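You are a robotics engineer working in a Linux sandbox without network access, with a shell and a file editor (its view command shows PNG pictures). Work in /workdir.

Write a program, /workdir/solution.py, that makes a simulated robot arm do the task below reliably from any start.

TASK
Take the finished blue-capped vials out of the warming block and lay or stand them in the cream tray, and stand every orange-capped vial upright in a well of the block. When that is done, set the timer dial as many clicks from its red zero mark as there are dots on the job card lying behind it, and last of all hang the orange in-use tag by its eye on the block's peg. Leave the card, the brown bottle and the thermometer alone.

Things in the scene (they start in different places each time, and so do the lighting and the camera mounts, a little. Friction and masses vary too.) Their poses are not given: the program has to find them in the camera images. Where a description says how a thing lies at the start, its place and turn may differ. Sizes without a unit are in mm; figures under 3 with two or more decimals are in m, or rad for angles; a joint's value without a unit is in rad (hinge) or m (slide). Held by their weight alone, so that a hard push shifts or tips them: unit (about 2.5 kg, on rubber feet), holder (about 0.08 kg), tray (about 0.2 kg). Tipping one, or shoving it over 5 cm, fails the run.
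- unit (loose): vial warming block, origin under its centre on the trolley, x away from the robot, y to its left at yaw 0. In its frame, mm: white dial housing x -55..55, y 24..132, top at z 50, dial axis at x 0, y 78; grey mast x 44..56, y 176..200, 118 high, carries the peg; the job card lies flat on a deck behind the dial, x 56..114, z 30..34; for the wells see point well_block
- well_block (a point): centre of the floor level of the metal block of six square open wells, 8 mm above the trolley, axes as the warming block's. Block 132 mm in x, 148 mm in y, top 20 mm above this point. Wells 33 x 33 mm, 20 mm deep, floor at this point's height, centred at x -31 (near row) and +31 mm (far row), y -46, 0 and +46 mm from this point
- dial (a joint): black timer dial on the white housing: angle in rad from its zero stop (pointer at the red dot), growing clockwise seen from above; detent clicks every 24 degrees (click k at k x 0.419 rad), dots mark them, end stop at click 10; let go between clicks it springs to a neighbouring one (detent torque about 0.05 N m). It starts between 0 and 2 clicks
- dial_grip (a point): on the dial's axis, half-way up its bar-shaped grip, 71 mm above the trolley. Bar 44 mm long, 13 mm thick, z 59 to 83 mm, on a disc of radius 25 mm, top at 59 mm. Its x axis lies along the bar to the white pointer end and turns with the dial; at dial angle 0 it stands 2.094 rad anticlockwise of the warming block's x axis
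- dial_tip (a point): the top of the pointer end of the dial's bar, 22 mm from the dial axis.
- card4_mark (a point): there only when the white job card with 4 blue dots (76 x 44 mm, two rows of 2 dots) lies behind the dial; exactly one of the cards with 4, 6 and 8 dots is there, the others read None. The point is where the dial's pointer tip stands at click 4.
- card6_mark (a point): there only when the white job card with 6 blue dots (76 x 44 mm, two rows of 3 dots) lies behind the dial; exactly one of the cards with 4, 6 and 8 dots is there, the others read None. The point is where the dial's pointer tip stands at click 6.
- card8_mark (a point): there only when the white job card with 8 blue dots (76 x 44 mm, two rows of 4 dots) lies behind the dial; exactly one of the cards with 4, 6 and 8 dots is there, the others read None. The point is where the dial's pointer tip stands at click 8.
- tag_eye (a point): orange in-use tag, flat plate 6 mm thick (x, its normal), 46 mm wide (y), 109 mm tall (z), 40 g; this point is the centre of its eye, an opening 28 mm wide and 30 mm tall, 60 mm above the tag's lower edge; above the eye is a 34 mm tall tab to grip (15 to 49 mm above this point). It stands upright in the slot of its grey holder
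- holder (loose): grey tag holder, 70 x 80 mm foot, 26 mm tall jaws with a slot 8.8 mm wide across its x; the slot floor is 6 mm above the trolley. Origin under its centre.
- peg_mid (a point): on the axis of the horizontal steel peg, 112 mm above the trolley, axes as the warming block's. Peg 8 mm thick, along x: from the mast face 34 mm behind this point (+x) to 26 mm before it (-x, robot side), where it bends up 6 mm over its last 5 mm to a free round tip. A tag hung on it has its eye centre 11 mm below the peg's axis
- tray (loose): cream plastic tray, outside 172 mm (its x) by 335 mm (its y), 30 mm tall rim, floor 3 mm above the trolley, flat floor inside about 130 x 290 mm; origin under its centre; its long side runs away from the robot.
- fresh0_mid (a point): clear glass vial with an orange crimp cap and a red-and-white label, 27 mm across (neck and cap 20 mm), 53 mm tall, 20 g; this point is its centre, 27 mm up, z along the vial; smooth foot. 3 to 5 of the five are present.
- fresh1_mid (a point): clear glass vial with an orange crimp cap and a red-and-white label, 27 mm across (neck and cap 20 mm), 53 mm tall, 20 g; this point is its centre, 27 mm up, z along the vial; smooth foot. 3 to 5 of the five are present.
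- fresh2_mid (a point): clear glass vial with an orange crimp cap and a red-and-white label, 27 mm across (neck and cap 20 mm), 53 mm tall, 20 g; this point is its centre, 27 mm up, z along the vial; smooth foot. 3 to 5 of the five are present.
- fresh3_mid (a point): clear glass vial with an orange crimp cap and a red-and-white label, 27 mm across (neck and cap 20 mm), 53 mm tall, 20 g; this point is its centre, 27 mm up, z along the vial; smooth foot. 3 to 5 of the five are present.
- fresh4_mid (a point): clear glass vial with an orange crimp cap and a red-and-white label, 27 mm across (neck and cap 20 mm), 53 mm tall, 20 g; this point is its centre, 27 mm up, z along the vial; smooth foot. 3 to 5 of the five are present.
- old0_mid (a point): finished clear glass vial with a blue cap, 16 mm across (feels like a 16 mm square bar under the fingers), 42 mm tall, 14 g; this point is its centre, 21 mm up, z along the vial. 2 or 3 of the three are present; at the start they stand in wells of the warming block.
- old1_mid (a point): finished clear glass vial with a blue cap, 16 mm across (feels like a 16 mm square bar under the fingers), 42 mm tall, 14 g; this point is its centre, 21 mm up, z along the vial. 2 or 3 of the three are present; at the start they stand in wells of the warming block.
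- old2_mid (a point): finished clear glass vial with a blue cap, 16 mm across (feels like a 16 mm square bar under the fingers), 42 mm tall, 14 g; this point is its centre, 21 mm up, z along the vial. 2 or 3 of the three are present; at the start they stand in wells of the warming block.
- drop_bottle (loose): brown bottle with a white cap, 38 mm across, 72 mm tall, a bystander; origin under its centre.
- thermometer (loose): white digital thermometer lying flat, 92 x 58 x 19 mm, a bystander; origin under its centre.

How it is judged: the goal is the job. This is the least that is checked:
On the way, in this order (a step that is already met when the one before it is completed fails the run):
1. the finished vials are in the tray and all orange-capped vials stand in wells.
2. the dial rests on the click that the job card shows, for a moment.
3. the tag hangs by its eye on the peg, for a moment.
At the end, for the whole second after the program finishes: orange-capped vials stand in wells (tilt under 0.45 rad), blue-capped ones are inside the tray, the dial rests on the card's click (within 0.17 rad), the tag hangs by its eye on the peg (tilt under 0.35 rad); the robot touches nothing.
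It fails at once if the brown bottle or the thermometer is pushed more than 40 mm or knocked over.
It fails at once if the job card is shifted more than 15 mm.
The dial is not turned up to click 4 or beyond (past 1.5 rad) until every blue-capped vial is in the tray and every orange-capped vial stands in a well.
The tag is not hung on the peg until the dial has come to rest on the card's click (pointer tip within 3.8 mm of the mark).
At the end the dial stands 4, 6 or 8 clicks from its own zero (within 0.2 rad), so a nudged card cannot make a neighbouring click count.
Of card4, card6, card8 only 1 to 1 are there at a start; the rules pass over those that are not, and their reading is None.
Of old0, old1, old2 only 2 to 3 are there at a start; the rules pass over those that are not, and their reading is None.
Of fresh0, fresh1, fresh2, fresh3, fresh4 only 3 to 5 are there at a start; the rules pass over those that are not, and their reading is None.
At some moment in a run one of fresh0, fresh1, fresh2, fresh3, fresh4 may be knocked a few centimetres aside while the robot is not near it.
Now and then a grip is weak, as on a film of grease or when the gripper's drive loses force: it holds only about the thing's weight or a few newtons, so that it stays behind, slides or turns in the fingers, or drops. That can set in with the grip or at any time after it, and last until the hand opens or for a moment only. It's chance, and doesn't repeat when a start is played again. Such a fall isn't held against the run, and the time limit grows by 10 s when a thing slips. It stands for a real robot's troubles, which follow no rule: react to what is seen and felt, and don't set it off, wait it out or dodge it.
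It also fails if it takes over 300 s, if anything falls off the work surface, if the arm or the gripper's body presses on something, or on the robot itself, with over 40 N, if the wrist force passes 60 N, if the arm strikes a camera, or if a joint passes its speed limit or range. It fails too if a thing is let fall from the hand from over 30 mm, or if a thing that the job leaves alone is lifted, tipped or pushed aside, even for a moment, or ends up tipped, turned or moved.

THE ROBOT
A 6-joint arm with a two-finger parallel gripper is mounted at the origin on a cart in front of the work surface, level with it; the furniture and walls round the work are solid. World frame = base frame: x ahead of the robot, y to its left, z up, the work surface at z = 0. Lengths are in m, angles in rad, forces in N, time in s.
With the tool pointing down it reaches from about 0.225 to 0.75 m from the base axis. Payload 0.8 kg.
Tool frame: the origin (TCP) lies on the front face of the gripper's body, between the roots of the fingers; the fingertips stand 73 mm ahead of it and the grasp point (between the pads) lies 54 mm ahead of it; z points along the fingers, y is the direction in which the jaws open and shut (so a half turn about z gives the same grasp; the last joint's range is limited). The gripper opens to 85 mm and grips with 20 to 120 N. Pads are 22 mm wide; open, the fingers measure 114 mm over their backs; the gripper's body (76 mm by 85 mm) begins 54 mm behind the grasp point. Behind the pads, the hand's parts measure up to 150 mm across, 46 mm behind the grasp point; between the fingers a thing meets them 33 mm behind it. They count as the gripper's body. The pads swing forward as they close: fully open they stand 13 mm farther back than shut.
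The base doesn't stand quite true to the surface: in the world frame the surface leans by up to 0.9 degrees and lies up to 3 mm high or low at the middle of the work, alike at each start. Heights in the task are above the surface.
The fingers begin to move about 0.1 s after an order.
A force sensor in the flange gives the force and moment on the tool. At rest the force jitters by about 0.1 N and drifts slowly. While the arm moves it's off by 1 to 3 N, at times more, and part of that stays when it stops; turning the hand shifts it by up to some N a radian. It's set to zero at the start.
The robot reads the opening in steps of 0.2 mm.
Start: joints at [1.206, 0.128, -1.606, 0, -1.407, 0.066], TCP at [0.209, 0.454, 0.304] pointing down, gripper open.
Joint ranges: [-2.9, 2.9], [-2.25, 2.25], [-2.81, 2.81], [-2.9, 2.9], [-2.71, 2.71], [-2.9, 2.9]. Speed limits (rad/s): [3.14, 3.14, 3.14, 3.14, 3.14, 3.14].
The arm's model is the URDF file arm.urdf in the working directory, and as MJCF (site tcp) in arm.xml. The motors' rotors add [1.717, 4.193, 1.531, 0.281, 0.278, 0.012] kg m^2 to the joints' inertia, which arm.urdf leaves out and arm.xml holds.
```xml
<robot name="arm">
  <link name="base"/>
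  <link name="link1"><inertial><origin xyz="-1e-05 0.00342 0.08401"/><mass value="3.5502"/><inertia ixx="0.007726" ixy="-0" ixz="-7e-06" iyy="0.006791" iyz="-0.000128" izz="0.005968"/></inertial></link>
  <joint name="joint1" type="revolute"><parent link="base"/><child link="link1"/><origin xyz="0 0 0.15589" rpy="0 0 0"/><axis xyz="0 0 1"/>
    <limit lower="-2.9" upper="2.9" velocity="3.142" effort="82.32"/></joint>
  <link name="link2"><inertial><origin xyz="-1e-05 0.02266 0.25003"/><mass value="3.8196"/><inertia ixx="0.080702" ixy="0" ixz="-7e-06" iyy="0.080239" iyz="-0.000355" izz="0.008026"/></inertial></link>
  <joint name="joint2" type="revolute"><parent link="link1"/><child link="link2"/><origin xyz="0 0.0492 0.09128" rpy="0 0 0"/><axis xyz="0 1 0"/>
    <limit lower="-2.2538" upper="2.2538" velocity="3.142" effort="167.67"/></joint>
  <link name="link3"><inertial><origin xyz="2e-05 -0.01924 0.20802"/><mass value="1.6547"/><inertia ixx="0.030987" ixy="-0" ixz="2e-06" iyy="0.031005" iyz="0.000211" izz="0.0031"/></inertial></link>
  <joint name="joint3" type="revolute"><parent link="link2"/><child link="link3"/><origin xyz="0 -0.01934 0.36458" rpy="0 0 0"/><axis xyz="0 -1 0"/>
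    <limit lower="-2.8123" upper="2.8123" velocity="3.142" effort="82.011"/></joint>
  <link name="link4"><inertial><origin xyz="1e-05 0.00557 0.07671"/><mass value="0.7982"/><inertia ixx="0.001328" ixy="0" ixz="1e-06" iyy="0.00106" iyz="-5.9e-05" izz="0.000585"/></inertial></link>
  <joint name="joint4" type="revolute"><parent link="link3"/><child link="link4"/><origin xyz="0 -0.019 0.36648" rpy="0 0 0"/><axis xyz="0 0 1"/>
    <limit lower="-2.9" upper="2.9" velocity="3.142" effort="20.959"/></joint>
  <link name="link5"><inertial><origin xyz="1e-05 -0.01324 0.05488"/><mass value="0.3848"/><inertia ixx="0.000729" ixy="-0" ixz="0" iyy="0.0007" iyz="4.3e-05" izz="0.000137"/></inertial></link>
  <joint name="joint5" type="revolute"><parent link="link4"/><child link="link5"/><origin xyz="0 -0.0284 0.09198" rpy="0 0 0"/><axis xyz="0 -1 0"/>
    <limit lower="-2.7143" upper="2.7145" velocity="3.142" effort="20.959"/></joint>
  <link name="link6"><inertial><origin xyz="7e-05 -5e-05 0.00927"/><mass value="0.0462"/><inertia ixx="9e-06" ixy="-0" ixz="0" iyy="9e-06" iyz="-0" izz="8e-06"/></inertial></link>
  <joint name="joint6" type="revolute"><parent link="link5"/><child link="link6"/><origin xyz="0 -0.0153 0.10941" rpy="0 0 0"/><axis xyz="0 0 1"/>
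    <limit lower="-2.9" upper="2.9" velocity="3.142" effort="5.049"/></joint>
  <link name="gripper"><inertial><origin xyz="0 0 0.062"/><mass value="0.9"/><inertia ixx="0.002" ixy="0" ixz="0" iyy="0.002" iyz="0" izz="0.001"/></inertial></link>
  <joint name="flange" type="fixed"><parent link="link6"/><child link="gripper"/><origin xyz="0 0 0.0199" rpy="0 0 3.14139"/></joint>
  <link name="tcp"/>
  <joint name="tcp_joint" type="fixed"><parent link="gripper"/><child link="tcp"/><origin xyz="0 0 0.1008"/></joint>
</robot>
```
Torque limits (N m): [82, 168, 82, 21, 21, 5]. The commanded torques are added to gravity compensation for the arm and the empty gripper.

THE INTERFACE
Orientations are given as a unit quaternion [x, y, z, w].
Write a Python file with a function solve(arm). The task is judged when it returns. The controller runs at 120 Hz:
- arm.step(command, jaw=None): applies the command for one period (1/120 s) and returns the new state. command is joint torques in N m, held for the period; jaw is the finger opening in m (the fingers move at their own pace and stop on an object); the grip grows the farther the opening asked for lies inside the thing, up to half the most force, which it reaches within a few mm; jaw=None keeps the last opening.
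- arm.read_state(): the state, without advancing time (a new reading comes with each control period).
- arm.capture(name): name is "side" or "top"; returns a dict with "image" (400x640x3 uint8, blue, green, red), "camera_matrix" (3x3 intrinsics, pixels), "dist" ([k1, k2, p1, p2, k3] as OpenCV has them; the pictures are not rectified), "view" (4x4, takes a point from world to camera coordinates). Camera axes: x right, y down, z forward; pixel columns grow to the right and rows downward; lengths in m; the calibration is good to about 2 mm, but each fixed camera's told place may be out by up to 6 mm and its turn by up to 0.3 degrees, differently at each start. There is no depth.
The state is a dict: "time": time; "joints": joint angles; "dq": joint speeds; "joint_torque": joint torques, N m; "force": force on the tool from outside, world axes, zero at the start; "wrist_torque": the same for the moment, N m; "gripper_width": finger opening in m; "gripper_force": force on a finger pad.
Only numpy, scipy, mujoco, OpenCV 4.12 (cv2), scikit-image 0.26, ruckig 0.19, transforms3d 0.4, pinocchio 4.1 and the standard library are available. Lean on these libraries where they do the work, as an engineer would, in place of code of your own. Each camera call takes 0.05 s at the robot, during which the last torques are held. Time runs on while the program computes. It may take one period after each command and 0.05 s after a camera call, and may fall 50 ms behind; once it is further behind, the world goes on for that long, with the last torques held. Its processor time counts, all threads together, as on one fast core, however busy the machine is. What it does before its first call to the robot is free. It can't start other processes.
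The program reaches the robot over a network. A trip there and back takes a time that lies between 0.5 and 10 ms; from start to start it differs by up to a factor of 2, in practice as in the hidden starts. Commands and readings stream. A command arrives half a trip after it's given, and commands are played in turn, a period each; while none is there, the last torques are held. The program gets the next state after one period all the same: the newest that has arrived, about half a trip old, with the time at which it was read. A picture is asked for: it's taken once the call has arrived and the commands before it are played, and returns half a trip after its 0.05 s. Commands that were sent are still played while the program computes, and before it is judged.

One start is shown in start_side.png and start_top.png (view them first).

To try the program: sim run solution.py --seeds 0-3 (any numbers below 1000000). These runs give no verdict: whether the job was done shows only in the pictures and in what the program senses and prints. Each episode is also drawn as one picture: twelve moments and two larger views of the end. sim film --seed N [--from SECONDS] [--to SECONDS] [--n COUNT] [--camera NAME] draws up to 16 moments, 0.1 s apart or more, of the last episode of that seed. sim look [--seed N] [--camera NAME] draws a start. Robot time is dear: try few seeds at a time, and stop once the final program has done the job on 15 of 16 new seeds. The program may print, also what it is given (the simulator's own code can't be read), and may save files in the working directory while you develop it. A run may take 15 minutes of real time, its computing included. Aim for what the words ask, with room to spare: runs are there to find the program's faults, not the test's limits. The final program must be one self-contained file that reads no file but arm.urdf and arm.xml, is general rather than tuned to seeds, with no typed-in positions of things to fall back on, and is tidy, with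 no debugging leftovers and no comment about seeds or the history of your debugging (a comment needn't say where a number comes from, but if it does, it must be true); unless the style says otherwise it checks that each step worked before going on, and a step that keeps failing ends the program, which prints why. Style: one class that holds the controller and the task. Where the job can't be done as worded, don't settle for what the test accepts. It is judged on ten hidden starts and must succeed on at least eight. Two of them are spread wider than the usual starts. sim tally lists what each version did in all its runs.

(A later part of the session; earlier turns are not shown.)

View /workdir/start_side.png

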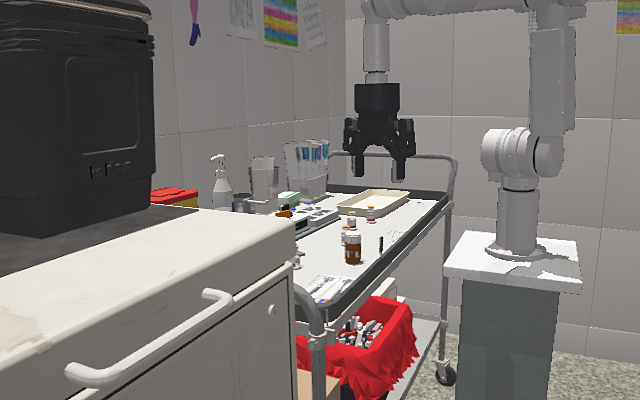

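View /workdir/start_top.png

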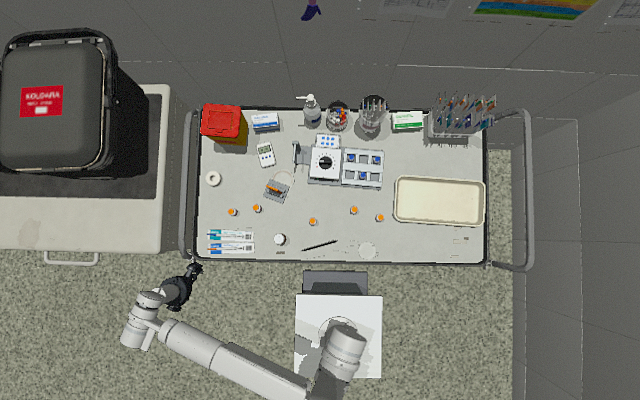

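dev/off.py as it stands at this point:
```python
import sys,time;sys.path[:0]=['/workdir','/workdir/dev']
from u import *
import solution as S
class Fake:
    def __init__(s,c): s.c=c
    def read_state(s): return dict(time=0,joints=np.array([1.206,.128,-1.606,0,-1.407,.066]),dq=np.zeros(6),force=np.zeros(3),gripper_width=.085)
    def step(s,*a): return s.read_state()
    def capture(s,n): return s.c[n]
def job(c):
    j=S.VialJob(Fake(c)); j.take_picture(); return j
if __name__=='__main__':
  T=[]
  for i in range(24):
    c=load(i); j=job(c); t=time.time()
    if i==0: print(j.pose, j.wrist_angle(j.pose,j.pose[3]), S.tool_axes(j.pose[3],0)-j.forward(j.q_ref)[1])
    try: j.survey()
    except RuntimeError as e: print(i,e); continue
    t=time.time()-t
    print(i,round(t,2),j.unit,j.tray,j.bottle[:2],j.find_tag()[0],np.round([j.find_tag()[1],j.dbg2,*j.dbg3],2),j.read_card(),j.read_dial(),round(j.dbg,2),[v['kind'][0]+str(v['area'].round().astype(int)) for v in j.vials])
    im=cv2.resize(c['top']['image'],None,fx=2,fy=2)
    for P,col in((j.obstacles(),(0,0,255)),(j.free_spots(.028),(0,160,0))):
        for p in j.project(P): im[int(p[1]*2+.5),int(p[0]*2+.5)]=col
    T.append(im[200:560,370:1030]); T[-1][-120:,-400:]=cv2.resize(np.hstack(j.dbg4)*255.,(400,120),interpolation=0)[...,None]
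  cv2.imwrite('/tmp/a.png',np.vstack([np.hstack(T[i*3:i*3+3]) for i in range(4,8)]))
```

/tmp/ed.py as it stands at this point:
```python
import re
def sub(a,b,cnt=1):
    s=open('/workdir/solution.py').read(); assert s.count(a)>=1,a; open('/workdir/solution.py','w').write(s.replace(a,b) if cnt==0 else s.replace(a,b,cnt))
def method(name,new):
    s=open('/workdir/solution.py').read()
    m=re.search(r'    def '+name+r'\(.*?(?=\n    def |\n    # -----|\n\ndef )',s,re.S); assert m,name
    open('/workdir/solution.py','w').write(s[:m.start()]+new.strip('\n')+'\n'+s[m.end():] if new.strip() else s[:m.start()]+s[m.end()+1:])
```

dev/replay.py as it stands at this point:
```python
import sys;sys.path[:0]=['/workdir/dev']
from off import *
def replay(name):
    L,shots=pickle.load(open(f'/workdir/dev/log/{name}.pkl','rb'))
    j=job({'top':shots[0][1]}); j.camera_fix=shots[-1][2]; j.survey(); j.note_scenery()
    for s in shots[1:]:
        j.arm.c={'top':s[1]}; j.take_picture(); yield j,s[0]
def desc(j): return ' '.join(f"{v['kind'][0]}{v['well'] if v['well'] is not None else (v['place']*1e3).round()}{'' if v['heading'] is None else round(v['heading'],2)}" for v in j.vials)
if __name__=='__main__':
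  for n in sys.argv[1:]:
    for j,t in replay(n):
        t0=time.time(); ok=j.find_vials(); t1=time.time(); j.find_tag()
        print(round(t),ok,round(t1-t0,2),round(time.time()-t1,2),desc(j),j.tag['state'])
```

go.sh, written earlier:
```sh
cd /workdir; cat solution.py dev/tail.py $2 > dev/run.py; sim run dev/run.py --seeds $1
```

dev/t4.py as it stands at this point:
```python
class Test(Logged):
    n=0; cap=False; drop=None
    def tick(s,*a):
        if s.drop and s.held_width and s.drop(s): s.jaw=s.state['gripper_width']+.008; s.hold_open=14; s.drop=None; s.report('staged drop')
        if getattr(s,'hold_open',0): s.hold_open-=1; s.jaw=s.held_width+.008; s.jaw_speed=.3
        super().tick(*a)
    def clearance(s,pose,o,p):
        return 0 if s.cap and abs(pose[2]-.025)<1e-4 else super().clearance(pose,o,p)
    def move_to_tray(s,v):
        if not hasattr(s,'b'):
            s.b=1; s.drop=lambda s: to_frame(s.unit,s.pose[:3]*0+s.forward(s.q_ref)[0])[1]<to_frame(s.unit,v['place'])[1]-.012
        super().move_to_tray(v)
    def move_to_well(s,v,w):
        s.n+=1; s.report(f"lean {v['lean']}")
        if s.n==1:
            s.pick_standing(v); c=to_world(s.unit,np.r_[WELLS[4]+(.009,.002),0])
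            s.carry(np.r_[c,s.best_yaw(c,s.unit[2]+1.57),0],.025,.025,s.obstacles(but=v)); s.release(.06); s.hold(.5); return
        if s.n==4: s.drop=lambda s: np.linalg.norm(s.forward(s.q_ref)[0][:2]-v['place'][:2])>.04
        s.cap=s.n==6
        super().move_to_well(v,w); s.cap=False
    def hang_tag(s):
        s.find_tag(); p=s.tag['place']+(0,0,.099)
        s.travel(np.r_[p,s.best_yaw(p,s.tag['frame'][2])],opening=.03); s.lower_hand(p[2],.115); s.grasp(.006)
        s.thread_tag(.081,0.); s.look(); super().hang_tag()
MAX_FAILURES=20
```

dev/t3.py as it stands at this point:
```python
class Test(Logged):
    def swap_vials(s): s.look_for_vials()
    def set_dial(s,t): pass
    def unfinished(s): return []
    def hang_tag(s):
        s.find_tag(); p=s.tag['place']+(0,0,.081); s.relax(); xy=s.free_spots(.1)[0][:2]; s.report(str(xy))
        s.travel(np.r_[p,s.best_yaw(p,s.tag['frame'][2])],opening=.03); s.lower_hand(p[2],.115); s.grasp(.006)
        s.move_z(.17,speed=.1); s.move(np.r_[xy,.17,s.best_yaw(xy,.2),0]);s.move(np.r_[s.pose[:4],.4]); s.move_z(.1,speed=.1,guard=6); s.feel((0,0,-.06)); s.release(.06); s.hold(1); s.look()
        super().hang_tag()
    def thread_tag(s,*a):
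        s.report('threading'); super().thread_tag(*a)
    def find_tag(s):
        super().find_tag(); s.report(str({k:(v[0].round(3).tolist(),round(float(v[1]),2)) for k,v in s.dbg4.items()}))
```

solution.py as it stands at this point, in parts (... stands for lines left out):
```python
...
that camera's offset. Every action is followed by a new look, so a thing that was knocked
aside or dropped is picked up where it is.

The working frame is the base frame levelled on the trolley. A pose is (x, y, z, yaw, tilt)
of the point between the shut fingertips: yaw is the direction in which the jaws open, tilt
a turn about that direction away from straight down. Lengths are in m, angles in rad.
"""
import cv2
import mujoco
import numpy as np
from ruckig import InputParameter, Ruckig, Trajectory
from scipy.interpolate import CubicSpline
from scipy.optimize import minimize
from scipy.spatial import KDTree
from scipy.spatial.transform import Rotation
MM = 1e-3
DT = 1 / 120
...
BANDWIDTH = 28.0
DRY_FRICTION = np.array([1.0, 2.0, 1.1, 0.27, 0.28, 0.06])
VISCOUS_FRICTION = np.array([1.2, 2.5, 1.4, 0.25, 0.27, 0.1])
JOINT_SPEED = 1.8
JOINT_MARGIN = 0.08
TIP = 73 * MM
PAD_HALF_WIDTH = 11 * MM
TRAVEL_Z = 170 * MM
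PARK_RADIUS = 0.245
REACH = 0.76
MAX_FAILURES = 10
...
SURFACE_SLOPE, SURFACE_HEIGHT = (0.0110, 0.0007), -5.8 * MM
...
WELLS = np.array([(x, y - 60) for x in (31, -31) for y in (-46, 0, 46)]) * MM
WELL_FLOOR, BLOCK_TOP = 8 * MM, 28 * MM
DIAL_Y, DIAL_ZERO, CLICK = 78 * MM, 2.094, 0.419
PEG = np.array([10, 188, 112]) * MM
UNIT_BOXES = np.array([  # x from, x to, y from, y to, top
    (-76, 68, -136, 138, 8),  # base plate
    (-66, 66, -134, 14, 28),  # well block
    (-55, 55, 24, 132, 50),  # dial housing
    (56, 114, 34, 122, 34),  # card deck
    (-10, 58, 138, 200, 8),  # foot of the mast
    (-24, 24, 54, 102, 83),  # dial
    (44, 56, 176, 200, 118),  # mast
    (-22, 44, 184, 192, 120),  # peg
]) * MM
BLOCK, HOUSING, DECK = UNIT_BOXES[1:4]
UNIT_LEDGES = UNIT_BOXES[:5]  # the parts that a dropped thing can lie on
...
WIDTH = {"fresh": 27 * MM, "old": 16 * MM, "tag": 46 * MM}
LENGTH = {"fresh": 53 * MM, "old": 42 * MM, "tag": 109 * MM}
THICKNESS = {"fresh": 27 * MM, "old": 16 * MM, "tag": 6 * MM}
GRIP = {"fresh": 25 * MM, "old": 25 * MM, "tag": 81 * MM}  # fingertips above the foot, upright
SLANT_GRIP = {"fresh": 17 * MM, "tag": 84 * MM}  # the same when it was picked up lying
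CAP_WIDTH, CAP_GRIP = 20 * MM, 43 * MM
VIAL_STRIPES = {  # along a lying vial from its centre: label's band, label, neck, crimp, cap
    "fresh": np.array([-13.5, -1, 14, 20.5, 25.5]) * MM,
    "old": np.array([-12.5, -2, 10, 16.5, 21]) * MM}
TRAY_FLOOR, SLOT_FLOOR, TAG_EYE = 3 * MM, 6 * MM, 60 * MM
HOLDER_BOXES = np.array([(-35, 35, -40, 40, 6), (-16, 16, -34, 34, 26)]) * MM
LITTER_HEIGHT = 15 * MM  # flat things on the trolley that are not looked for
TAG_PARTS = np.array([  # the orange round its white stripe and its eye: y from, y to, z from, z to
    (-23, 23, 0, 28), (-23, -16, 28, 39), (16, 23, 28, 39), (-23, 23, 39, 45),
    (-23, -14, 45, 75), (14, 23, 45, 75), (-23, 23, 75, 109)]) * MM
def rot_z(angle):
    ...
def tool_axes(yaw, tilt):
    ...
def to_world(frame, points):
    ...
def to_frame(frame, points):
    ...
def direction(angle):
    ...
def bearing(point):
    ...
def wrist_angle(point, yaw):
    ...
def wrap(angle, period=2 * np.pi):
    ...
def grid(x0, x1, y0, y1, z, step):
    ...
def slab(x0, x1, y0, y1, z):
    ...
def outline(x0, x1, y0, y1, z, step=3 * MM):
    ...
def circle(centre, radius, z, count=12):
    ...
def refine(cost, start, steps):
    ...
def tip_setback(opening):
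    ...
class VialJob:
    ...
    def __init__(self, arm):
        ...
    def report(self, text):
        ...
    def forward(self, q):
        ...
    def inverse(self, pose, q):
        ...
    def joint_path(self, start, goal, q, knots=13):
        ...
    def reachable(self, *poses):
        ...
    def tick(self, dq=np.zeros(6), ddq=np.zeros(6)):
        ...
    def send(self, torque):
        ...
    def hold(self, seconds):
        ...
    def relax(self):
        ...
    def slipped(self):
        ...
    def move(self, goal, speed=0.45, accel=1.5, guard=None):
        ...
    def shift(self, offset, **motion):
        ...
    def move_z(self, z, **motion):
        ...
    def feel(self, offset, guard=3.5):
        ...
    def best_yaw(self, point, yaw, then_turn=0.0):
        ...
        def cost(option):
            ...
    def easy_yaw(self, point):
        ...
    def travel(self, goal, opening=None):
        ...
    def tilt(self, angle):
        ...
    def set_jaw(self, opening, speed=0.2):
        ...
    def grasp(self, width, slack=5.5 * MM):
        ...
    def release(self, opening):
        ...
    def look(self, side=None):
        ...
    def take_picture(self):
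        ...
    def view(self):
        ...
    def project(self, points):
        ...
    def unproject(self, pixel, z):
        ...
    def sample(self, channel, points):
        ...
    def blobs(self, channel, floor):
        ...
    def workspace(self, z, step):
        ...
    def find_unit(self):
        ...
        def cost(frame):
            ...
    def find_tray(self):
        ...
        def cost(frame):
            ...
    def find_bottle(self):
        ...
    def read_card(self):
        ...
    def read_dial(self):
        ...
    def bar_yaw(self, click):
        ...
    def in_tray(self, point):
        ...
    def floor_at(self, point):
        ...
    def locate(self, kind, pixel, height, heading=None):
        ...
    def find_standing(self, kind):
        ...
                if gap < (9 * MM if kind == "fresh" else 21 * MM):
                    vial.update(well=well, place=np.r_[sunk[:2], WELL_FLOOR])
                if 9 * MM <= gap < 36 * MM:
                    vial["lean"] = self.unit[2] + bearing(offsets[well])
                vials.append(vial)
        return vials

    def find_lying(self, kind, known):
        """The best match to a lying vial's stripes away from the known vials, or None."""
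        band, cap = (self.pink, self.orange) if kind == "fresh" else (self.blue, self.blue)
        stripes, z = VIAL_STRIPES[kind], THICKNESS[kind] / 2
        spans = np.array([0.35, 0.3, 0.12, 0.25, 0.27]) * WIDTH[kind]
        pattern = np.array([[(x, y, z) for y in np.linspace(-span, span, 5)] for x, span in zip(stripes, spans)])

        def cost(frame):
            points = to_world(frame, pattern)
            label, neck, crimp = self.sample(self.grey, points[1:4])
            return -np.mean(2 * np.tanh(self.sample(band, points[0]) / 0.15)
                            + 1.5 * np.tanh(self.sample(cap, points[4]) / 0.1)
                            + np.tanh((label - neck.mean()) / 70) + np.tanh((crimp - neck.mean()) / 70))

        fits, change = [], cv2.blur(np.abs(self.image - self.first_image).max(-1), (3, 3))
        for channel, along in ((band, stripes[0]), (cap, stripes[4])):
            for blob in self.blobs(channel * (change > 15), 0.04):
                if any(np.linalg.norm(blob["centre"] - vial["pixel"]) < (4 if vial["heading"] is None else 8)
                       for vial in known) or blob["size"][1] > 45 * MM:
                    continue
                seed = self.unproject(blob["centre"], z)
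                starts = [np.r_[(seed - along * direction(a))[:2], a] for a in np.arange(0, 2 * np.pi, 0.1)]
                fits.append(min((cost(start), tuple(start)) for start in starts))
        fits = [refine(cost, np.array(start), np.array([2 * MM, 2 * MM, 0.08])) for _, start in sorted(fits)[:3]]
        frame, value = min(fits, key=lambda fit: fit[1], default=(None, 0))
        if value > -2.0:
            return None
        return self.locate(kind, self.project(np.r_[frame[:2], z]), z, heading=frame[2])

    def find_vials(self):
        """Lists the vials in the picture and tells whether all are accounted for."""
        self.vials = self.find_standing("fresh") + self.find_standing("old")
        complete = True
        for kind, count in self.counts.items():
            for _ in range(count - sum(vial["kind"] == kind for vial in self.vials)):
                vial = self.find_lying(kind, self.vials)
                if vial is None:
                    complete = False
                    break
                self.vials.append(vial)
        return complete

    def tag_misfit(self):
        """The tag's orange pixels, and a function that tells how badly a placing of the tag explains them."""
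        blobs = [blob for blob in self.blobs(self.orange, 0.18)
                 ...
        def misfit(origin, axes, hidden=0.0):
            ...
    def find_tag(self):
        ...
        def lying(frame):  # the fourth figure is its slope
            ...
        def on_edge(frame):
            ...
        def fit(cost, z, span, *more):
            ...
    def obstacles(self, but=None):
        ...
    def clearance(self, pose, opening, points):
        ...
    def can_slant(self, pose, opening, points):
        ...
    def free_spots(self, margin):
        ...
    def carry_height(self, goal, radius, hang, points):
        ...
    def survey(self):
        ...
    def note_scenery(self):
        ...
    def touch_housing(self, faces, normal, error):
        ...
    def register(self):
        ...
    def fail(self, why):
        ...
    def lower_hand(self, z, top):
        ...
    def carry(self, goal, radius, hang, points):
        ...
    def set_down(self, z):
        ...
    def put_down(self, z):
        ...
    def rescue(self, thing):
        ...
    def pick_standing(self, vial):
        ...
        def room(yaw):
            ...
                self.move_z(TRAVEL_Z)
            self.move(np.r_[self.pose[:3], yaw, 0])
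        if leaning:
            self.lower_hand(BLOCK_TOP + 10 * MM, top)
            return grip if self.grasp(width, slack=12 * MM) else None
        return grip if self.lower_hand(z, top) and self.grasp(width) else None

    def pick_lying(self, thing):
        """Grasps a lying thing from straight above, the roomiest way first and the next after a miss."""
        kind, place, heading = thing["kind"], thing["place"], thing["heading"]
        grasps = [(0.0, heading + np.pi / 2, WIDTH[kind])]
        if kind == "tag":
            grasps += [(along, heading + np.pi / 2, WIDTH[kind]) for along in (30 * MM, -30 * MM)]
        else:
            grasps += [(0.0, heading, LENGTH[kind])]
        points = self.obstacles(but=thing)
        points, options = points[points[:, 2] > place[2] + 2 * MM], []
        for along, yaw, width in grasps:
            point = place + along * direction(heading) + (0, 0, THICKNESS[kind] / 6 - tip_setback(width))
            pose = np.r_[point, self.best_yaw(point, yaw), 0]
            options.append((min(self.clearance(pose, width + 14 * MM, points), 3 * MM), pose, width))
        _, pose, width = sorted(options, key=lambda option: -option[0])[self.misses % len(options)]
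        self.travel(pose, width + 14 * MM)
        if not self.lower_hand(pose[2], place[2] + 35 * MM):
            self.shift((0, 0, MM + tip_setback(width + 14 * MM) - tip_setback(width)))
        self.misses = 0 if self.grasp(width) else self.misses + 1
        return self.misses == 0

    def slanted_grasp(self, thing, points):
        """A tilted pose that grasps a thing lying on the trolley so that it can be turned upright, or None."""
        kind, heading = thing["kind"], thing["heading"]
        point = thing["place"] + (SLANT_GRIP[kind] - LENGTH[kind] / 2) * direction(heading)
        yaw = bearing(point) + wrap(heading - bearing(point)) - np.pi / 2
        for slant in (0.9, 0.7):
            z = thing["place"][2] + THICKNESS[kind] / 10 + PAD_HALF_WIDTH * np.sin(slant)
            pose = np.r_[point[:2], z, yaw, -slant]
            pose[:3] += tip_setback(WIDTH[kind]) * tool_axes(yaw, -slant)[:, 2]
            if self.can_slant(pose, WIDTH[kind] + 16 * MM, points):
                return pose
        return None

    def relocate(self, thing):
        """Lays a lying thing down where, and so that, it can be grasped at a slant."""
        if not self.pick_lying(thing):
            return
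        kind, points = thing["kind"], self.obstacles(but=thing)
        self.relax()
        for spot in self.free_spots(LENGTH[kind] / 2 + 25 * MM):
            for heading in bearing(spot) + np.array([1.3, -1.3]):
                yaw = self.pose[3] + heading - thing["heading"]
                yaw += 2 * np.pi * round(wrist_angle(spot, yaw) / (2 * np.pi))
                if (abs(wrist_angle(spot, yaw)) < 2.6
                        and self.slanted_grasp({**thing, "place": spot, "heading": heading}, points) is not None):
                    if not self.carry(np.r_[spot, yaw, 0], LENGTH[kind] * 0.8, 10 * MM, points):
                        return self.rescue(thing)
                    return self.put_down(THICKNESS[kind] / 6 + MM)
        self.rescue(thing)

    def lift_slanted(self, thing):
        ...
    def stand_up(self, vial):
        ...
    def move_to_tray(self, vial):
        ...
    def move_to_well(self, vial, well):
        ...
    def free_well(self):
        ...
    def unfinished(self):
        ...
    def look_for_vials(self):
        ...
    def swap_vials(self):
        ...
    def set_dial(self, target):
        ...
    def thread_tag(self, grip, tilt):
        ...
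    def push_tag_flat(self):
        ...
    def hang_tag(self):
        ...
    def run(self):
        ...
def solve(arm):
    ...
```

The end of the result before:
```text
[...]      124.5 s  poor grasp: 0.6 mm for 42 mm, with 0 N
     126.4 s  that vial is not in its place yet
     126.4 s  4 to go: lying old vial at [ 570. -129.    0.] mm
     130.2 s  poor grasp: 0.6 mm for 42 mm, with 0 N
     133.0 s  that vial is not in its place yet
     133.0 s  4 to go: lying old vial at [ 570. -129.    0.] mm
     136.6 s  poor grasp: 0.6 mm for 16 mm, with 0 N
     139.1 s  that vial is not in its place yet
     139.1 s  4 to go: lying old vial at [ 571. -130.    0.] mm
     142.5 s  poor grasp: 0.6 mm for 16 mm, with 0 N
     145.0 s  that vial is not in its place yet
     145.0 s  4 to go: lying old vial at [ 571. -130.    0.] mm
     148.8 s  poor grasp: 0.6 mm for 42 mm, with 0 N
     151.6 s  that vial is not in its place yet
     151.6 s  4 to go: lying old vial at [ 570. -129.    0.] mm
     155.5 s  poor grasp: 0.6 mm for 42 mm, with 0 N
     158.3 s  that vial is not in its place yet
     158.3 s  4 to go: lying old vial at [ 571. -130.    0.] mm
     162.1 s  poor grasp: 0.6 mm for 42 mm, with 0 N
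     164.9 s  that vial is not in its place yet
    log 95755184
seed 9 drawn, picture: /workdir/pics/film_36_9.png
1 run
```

```bash
cd /workdir; cp dev/log/95755184.pkl dev/log/lying3.pkl; python - <<'E'
import sys;sys.path[:0]=['/workdir/dev']
from off import *
L,shots=pickle.load(open(f'/workdir/dev/log/lying3.pkl','rb'))
cv2.imwrite('/tmp/b.png',np.hstack([cv2.resize(shots[k][1]['image'][140:205,335:410],None,fx=12,fy=12,interpolation=i) for k,i in ((2,0),(3,2))]))
E
```

View /tmp/b.png

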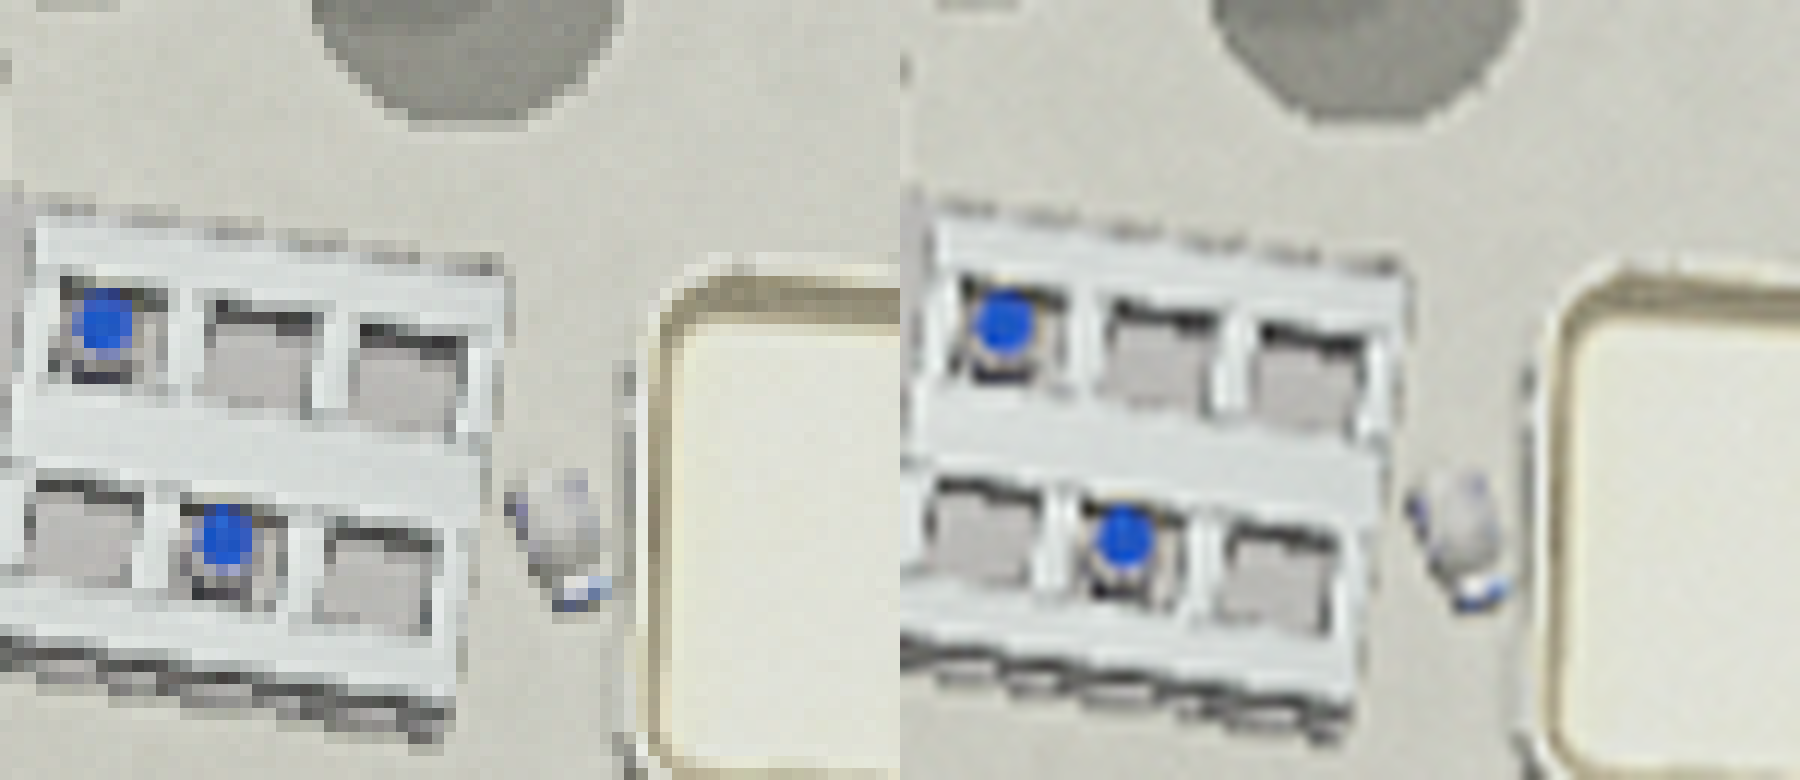

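```bash
cd /workdir; cat > /tmp/p.py <<'E'
from ed import *
method('find_lying','''
    def find_lying(self, kind, known):
        """The best match to a lying vial, away from the known vials and the hand, or None.

        It is told by its stripes and by its outline in the change since the first picture.
        """
        band, cap = (self.pink, self.orange) if kind == "fresh" else (self.blue, self.blue)
        stripes, z = VIAL_STRIPES[kind], THICKNESS[kind] / 2
        spans = np.array([0.45, 0.3, 0.12, 0.25, 0.27]) * WIDTH[kind]
        pattern = np.array([[(x, y, z) for y in np.linspace(-span, span, 5)] for x, span in zip(stripes, spans)])
        sides = np.array([[(x, sign * y, z) for x in np.linspace(stripes[0] - 3 * MM, stripes[2], 5)]
                          for y in (z + MM, z + 8 * MM) for sign in (1, -1)])
        pattern = np.vstack([pattern, sides])
        change = np.abs(self.image - self.first_image).max(-1)
        layers = cv2.merge([band, cap, self.grey, change.astype(np.float32)])

        def cost(frame):
            bands, caps, greys, changes = np.moveaxis(self.sample(layers, to_world(frame, pattern)), -1, 0)
            neck, changes = greys[2].mean(), np.tanh(changes / 30)
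            return -np.mean(2 * np.tanh(bands[0] / 0.15) + 1.5 * np.tanh(caps[4] / 0.1)
                            + 0.5 * np.tanh((greys[1] - neck) / 70) + np.tanh((greys[3] - neck) / 70)
                            + changes[5] + changes[6] - 0.75 * (changes[7] + changes[8]))

        avoid = [(vial["pixel"], 4 if vial["heading"] is None else 8) for vial in known]
        avoid.append((self.project(self.pose[:3] + (0, 0, 50 * MM)), 22))
        fits = []
        for channel, along in ((band, stripes[0]), (cap, stripes[4])):
            for blob in self.blobs(channel * (cv2.blur(change, (3, 3)) > 12), 0.04):
                if blob["size"][1] < 45 * MM and all(np.linalg.norm(blob["centre"] - p) > r for p, r in avoid):
                    seed = self.unproject(blob["centre"], z)
                    starts = [np.r_[(seed - along * direction(a))[:2], a] for a in np.arange(0, 2 * np.pi, 0.1)]
                    fits.append(min((cost(start), tuple(start)) for start in starts))
        steps = np.array([2 * MM, 2 * MM, 0.08])
        fits = [refine(cost, np.array(start), steps) for _, start in sorted(fits)[:4]]
        frame, value = min(fits, key=lambda fit: fit[1], default=(None, 0))
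        self.dbg = value
        if value > -2.2:
            return None
        return self.locate(kind, self.project(np.r_[frame[:2], z]), z, heading=frame[2])
''')
method('pick_lying','''
    def pick_lying(self, thing):
        """Grasps a lying thing from straight above, across it or end to end.

        Each of those grasps is slid and skewed as far as it takes to find room. The roomiest
        is tried first, the next after a miss.
        """
        kind, place, heading = thing["kind"], thing["place"], thing["heading"]
        grasps = [(0.0, heading + np.pi / 2, WIDTH[kind])]
        if kind == "tag":
            grasps += [(along, heading + np.pi / 2, WIDTH[kind]) for along in (30 * MM, -30 * MM)]
        else:
            grasps += [(0.0, heading, LENGTH[kind])]
        points = self.obstacles(but=thing)
        points = points[(points[:, 2] > place[2] + 2 * MM) & (np.linalg.norm(points - place, axis=1) < 0.2)]
        options = []
        for along, yaw, width in grasps:
            point = place + along * direction(heading) + (0, 0, THICKNESS[kind] / 6 - tip_setback(width))
            variants = []
            for skew, slide in product(np.linspace(-0.45, 0.45, 7), np.linspace(-9, 9, 7) * MM):
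                pose = np.r_[point + slide * direction(yaw + skew + np.pi / 2), yaw + skew, 0]
                room = min(self.clearance(pose, width + 16 * MM, points), 4 * MM)
                variants.append((room - 4 * MM * abs(skew) - 0.15 * abs(slide), pose, width))
            options.append(max(variants, key=lambda variant: variant[0]))
        _, pose, width = sorted(options, key=lambda option: -option[0])[self.misses % len(options)]
        pose[3] = self.best_yaw(pose, pose[3])
        self.travel(pose, width + 16 * MM)
        if not self.lower_hand(pose[2], place[2] + 35 * MM):
            self.shift((0, 0, MM + tip_setback(width + 16 * MM) - tip_setback(width)))
        self.misses = 0 if self.grasp(width) else self.misses + 1
        return self.misses == 0
''')
sub('import cv2\n','from itertools import product\n\nimport cv2\n')
E
PYTHONPATH=/tmp python /tmp/p.py; cat > /tmp/p.py <<'E'
import sys;sys.path[:0]=['/workdir/dev']
from replay import *
for n in('lying1','lying2','lying3'):
  L,_=pickle.load(open(f'/workdir/dev/log/{n}.pkl','rb'))
  for k,(j,t) in enumerate(replay(n)):
    if k>12: break
    j.pose[:3]=j.forward(L[np.searchsorted(L[:,0],t)-1,7:13])[0]
    f=j.find_lying; sc=[]
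    def g(*a):
        r=f(*a); sc.append(round(float(j.dbg),1)); return r
    j.find_lying=g; ok=j.find_vials(); del j.find_lying
    fp=[(j.find_lying(k,j.vials),round(float(j.dbg),1))[1] for k in('fresh','old')]
    print(n,round(t),ok,sc,fp,' '.join(f"{(v['place']*1e3).round()}{v['heading']:.2f}" for v in j.vials if v['heading'] is not None))
print(j.unproject(np.array([335+555/12-.5,140+535/12-.5]),.008))
E
python /tmp/p.py
```

```text
lying1 22 True [-5.1] [0.0, 0.0] [ 377. -124.    0.]2.06
lying1 36 True [-5.1, -4.9] [0.0, 0.0] [ 378. -124.    0.]2.07 [ 562. -314.    3.]1.52
lying1 49 True [-5.1, -5.0, -4.9] [0.0, 0.0] [ 377. -124.    0.]2.06 [610. -27.  28.]1.60 [ 562. -314.    3.]1.53
lying1 64 True [-5.1, -5.1, -4.9, -4.9] [0.0, 0.0] [ 403. -318.    0.]4.91 [ 378. -124.    0.]2.08 [610. -27.  28.]1.60 [ 562. -314.    3.]1.53
lying2 11 True [] [0.0, 0.0] 
lying2 25 True [-5.7] [0.0, 0.0] [613. -53.  28.]4.88
lying2 40 True [-5.1, -5.7] [0.0, 0.0] [ 406. -309.    0.]1.03 [614. -53.  28.]4.86
lying2 56 True [-5.2, -5.1, -5.7] [0.0, 0.0] [ 407. -309.    0.]1.02 [400. -56.   0.]0.32 [614. -53.  28.]4.84
lying2 57 True [-5.2, -5.1, -5.6] [0.0, 0.0] [ 407. -309.    0.]1.01 [400. -56.   0.]0.35 [614. -53.  28.]4.84
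lying2 66 True [-5.3, -5.2, -5.8] [0.0, 0.0] [375. -25.   0.]0.55 [ 406. -309.    0.]1.01 [614. -53.  28.]4.84
lying2 77 True [-5.2, -5.2, -4.7] [0.0, 0.0] [375. -25.   0.]0.53 [ 407. -309.    0.]1.02 [ 589. -273.    3.]4.29
lying2 84 True [-5.2, -5.2, -4.7] [0.0, 0.0] [375. -25.   0.]0.54 [ 407. -309.    0.]1.01 [ 589. -273.    3.]4.30
lying2 95 True [-5.2, -5.2, -4.7] [0.0, 0.0] [375. -25.   0.]0.54 [ 406. -309.    0.]1.01 [ 590. -273.    3.]4.30
lying2 108 True [-5.2, -4.7] [0.0, 0.0] [ 406. -309.    0.]1.02 [ 590. -273.    3.]4.32
lying2 121 True [-5.1, -4.7] [-2.5, 0.0] [ 406. -309.    0.]1.01 [ 589. -273.    3.]4.29
lying2 135 True [-4.7] [-2.5, 0.0] [ 590. -274.    3.]4.33
lying2 149 True [-4.7] [-2.7, 0.0] [ 589. -273.    3.]4.28
lying3 11 True [] [0.0, 0.0] 
lying3 18 True [-3.6] [0.0, 0.0] [ 572. -133.    0.]3.51
lying3 25 True [-3.6] [0.0, 0.0] [ 572. -133.    0.]3.51
lying3 34 True [-3.6] [-1.7, 0.0] [ 572. -133.    0.]3.52
lying3 40 True [-3.6] [-1.7, 0.0] [ 572. -133.    0.]3.52
lying3 46 True [-3.6] [-1.7, 0.0] [ 572. -133.    0.]3.51
lying3 53 True [-3.5] [-1.7, 0.0] [ 572. -133.    0.]3.51
lying3 59 True [-3.6] [-1.7, 0.0] [ 572. -133.    0.]3.52
lying3 66 True [-3.6] [-1.7, 0.0] [ 572. -133.    0.]3.52
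lying3 72 True [-3.6] [-1.7, 0.0] [ 572. -133.    0.]3.51
lying3 82 True [-3.6] [-1.8, 0.0] [ 572. -133.    0.]3.50
lying3 89 True [-3.6] [-1.7, 0.0] [ 572. -133.    0.]3.52
lying3 95 True [-3.6] [-1.8, 0.0] [ 572. -133.    0.]3.51
[ 0.5726 -0.1322  0.008 ]
```

```bash
cd /workdir; sed -i '/self.dbg = value/d' solution.py; sed -i 's/MAX_FAILURES=20/MAX_FAILURES=10/' dev/t4.py; bash dev/go.sh 9 dev/t4.py | tee /tmp/o
```

```text
seed 9: ran (188.33 s, 0.62 s of it while the program computed)
  peaks (forces smoothed over 0.04 s; joint_speed as a share of its limit): {'wrist_N': 12.1, 'joint_speed': 0.57}
  printed:
       0.1 s  3 finished and 3 fresh vials, 4 dots on the card
       8.9 s  the camera was off by [-6.7 -1.8] mm
      10.9 s  6 to go: standing old vial at [617. -84.   8.] mm
      15.1 s  staged drop
      18.3 s  that vial is not in its place yet
      18.3 s  6 to go: lying old vial at [ 568. -127.    0.] mm
      27.6 s  5 to go: standing old vial at [565. -27.   8.] mm
      37.3 s  4 to go: standing old vial at [631.   9.   8.] mm
      48.0 s  3 to go: standing fresh vial at [463.  -1.   0.] mm
      48.0 s  lean None
      58.7 s  that vial is not in its place yet
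      58.7 s  3 to go: standing fresh vial at [532. -24.  28.] mm
      58.7 s  lean 2.9802254800801764
      68.3 s  that vial is not in its place yet
      68.3 s  3 to go: lying fresh vial at [482. -22.   0.] mm
      77.2 s  that vial is not in its place yet
      77.2 s  3 to go: lying fresh vial at [425. -79.   0.] mm
      91.7 s  that vial is not in its place yet
      91.7 s  3 to go: standing fresh vial at [ 364. -142.    0.] mm
      91.7 s  lean None
     104.8 s  2 to go: standing fresh vial at [392. 147.   0.] mm
     104.8 s  lean None
     114.4 s  staged drop
     117.2 s  that vial is not in its place yet
     117.2 s  2 to go: lying fresh vial at [429.  22.   0.] mm
     131.4 s  that vial is not in its place yet
     131.4 s  2 to go: standing fresh vial at [465. 104.   0.] mm
     131.4 s  lean None
     144.5 s  1 to go: standing fresh vial at [472. 211.   0.] mm
     144.5 s  lean None
     155.1 s  turning the dial from click 2 to 4
     169.5 s  the peg did not enter the tag's eye
     186.7 s  done: vials swapped, dial set, tag on the peg
    log 95755184
seed 9 drawn, picture: /workdir/pics/film_37_9.png
1 run
```

```bash
cd /workdir; sed -i '/def find_tag/,$d; s/s.best_yaw(xy,.2)/s.best_yaw(xy,1.4)/; s/xy=s.free_spots(.1)\[0\]\[:2\]/xy=np.array([.43,.1])/' dev/t3.py; bash dev/go.sh 2 dev/t3.py | grep -v '^      File\|~~\|Traceback'
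```

```bash
cd /workdir; mkdir -p dev/looks; for s in $(seq 1000 1149); do f=$(sim look --seed $s --camera top | awk '{print $2}'); mv $f dev/looks/$s.png; done; cat > dev/stress.py <<'E'
import sys,glob;sys.path[:0]=['/workdir/dev']
from off import *
base=load(3)['top']; R=[];bad=[]
for f in sorted(glob.glob('/workdir/dev/looks/*.png')):
    j=job({'top':{**base,'image':cv2.imread(f)}})
    try:
        j.survey(); k=j.read_card(); d=j.read_dial(); c=dict(j.counts); j.note_scenery(); j.take_picture(); ok=j.find_vials(); j.find_tag()
        assert ok and j.tag['state']=='standing' and d<3 and len(j.vials)==sum(c.values()),(ok,j.tag['state'],d)
        assert all(v['lean'] is None for v in j.vials),'lean'
        R.append(np.r_[int(f[-8:-4]),j.unit,j.tray,j.bottle[:2]-j.unit[:2]*0,j.holder,k,c['fresh'],c['old']])
    except Exception as e: print(f,repr(e))
R=np.array(R);print(len(R));print(R.min(0));print(R.max(0));print(R[R.argmin(0),0]);print(R[R.argmax(0),0]);print([np.unique(R[:,k],return_counts=True) for k in(-3,-2,-1)])
E
python dev/stress.py
```

```text
seed 2: ran (61.15 s, 0.41 s of it while the program computed)
  peaks (forces smoothed over 0.04 s; joint_speed as a share of its limit): {'wrist_N': 10.71, 'joint_speed': 0.56}
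  printed:
        try: job.run()
        raise RuntimeError("the last look shows a vial or the dial out of place")
    RuntimeError: the last look shows a vial or the dial out of place
       0.1 s  3 finished and 3 fresh vials, 8 dots on the card
       9.2 s  the camera was off by [-5.6 -1.6] mm
      11.4 s  [0.43 0.1 ]
      24.1 s  fetching the edgewise tag at [379. 101.   0.] mm
      29.0 s  the tag is not on the peg yet
      29.0 s  fetching the lying tag at [387.  79.   0.] mm
      39.6 s  the tag is not on the peg yet
      39.6 s  fetching the lying tag at [384. -79.   0.] mm
      45.0 s  threading
    log 102499728
seed 2 drawn, picture: /workdir/pics/film_38_2.png
1 run
```

```text
/workdir/dev/looks/1037.png AssertionError((True, 'standing', 3))
/workdir/dev/looks/1056.png AssertionError((True, 'standing', 3))
/workdir/dev/looks/1081.png RuntimeError("the tag's outline can't be made out")
/workdir/dev/looks/1137.png AssertionError((True, 'standing', 3))
/workdir/dev/looks/1140.png AssertionError((True, 'standing', 3))
145
[1000.        0.5186   -0.0561   -0.2179    0.4374   -0.3943   -0.0969    0.245     0.176     0.455     0.2205   -0.6933    4.        3.        2.    ]
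[1149.        0.6349    0.118     0.1885    0.6088   -0.2507    0.0874    0.6542    0.494     0.6142    0.4486    0.71      8.        5.        3.    ]
[1000. 1096. 1075. 1138. 1048. 1055. 1108. 1017. 1031. 1071. 1075. 1032. 1004. 1000. 1000.]
[1149. 1117. 1069. 1023. 1024. 1021. 1017. 1134. 1017. 1127. 1078. 1030. 1000. 1005. 1001.]
[(array([4., 6., 8.]), array([56, 44, 45])), (array([3., 4., 5.]), array([59, 40, 46])), (array([2., 3.]), array([68, 77]))]
```

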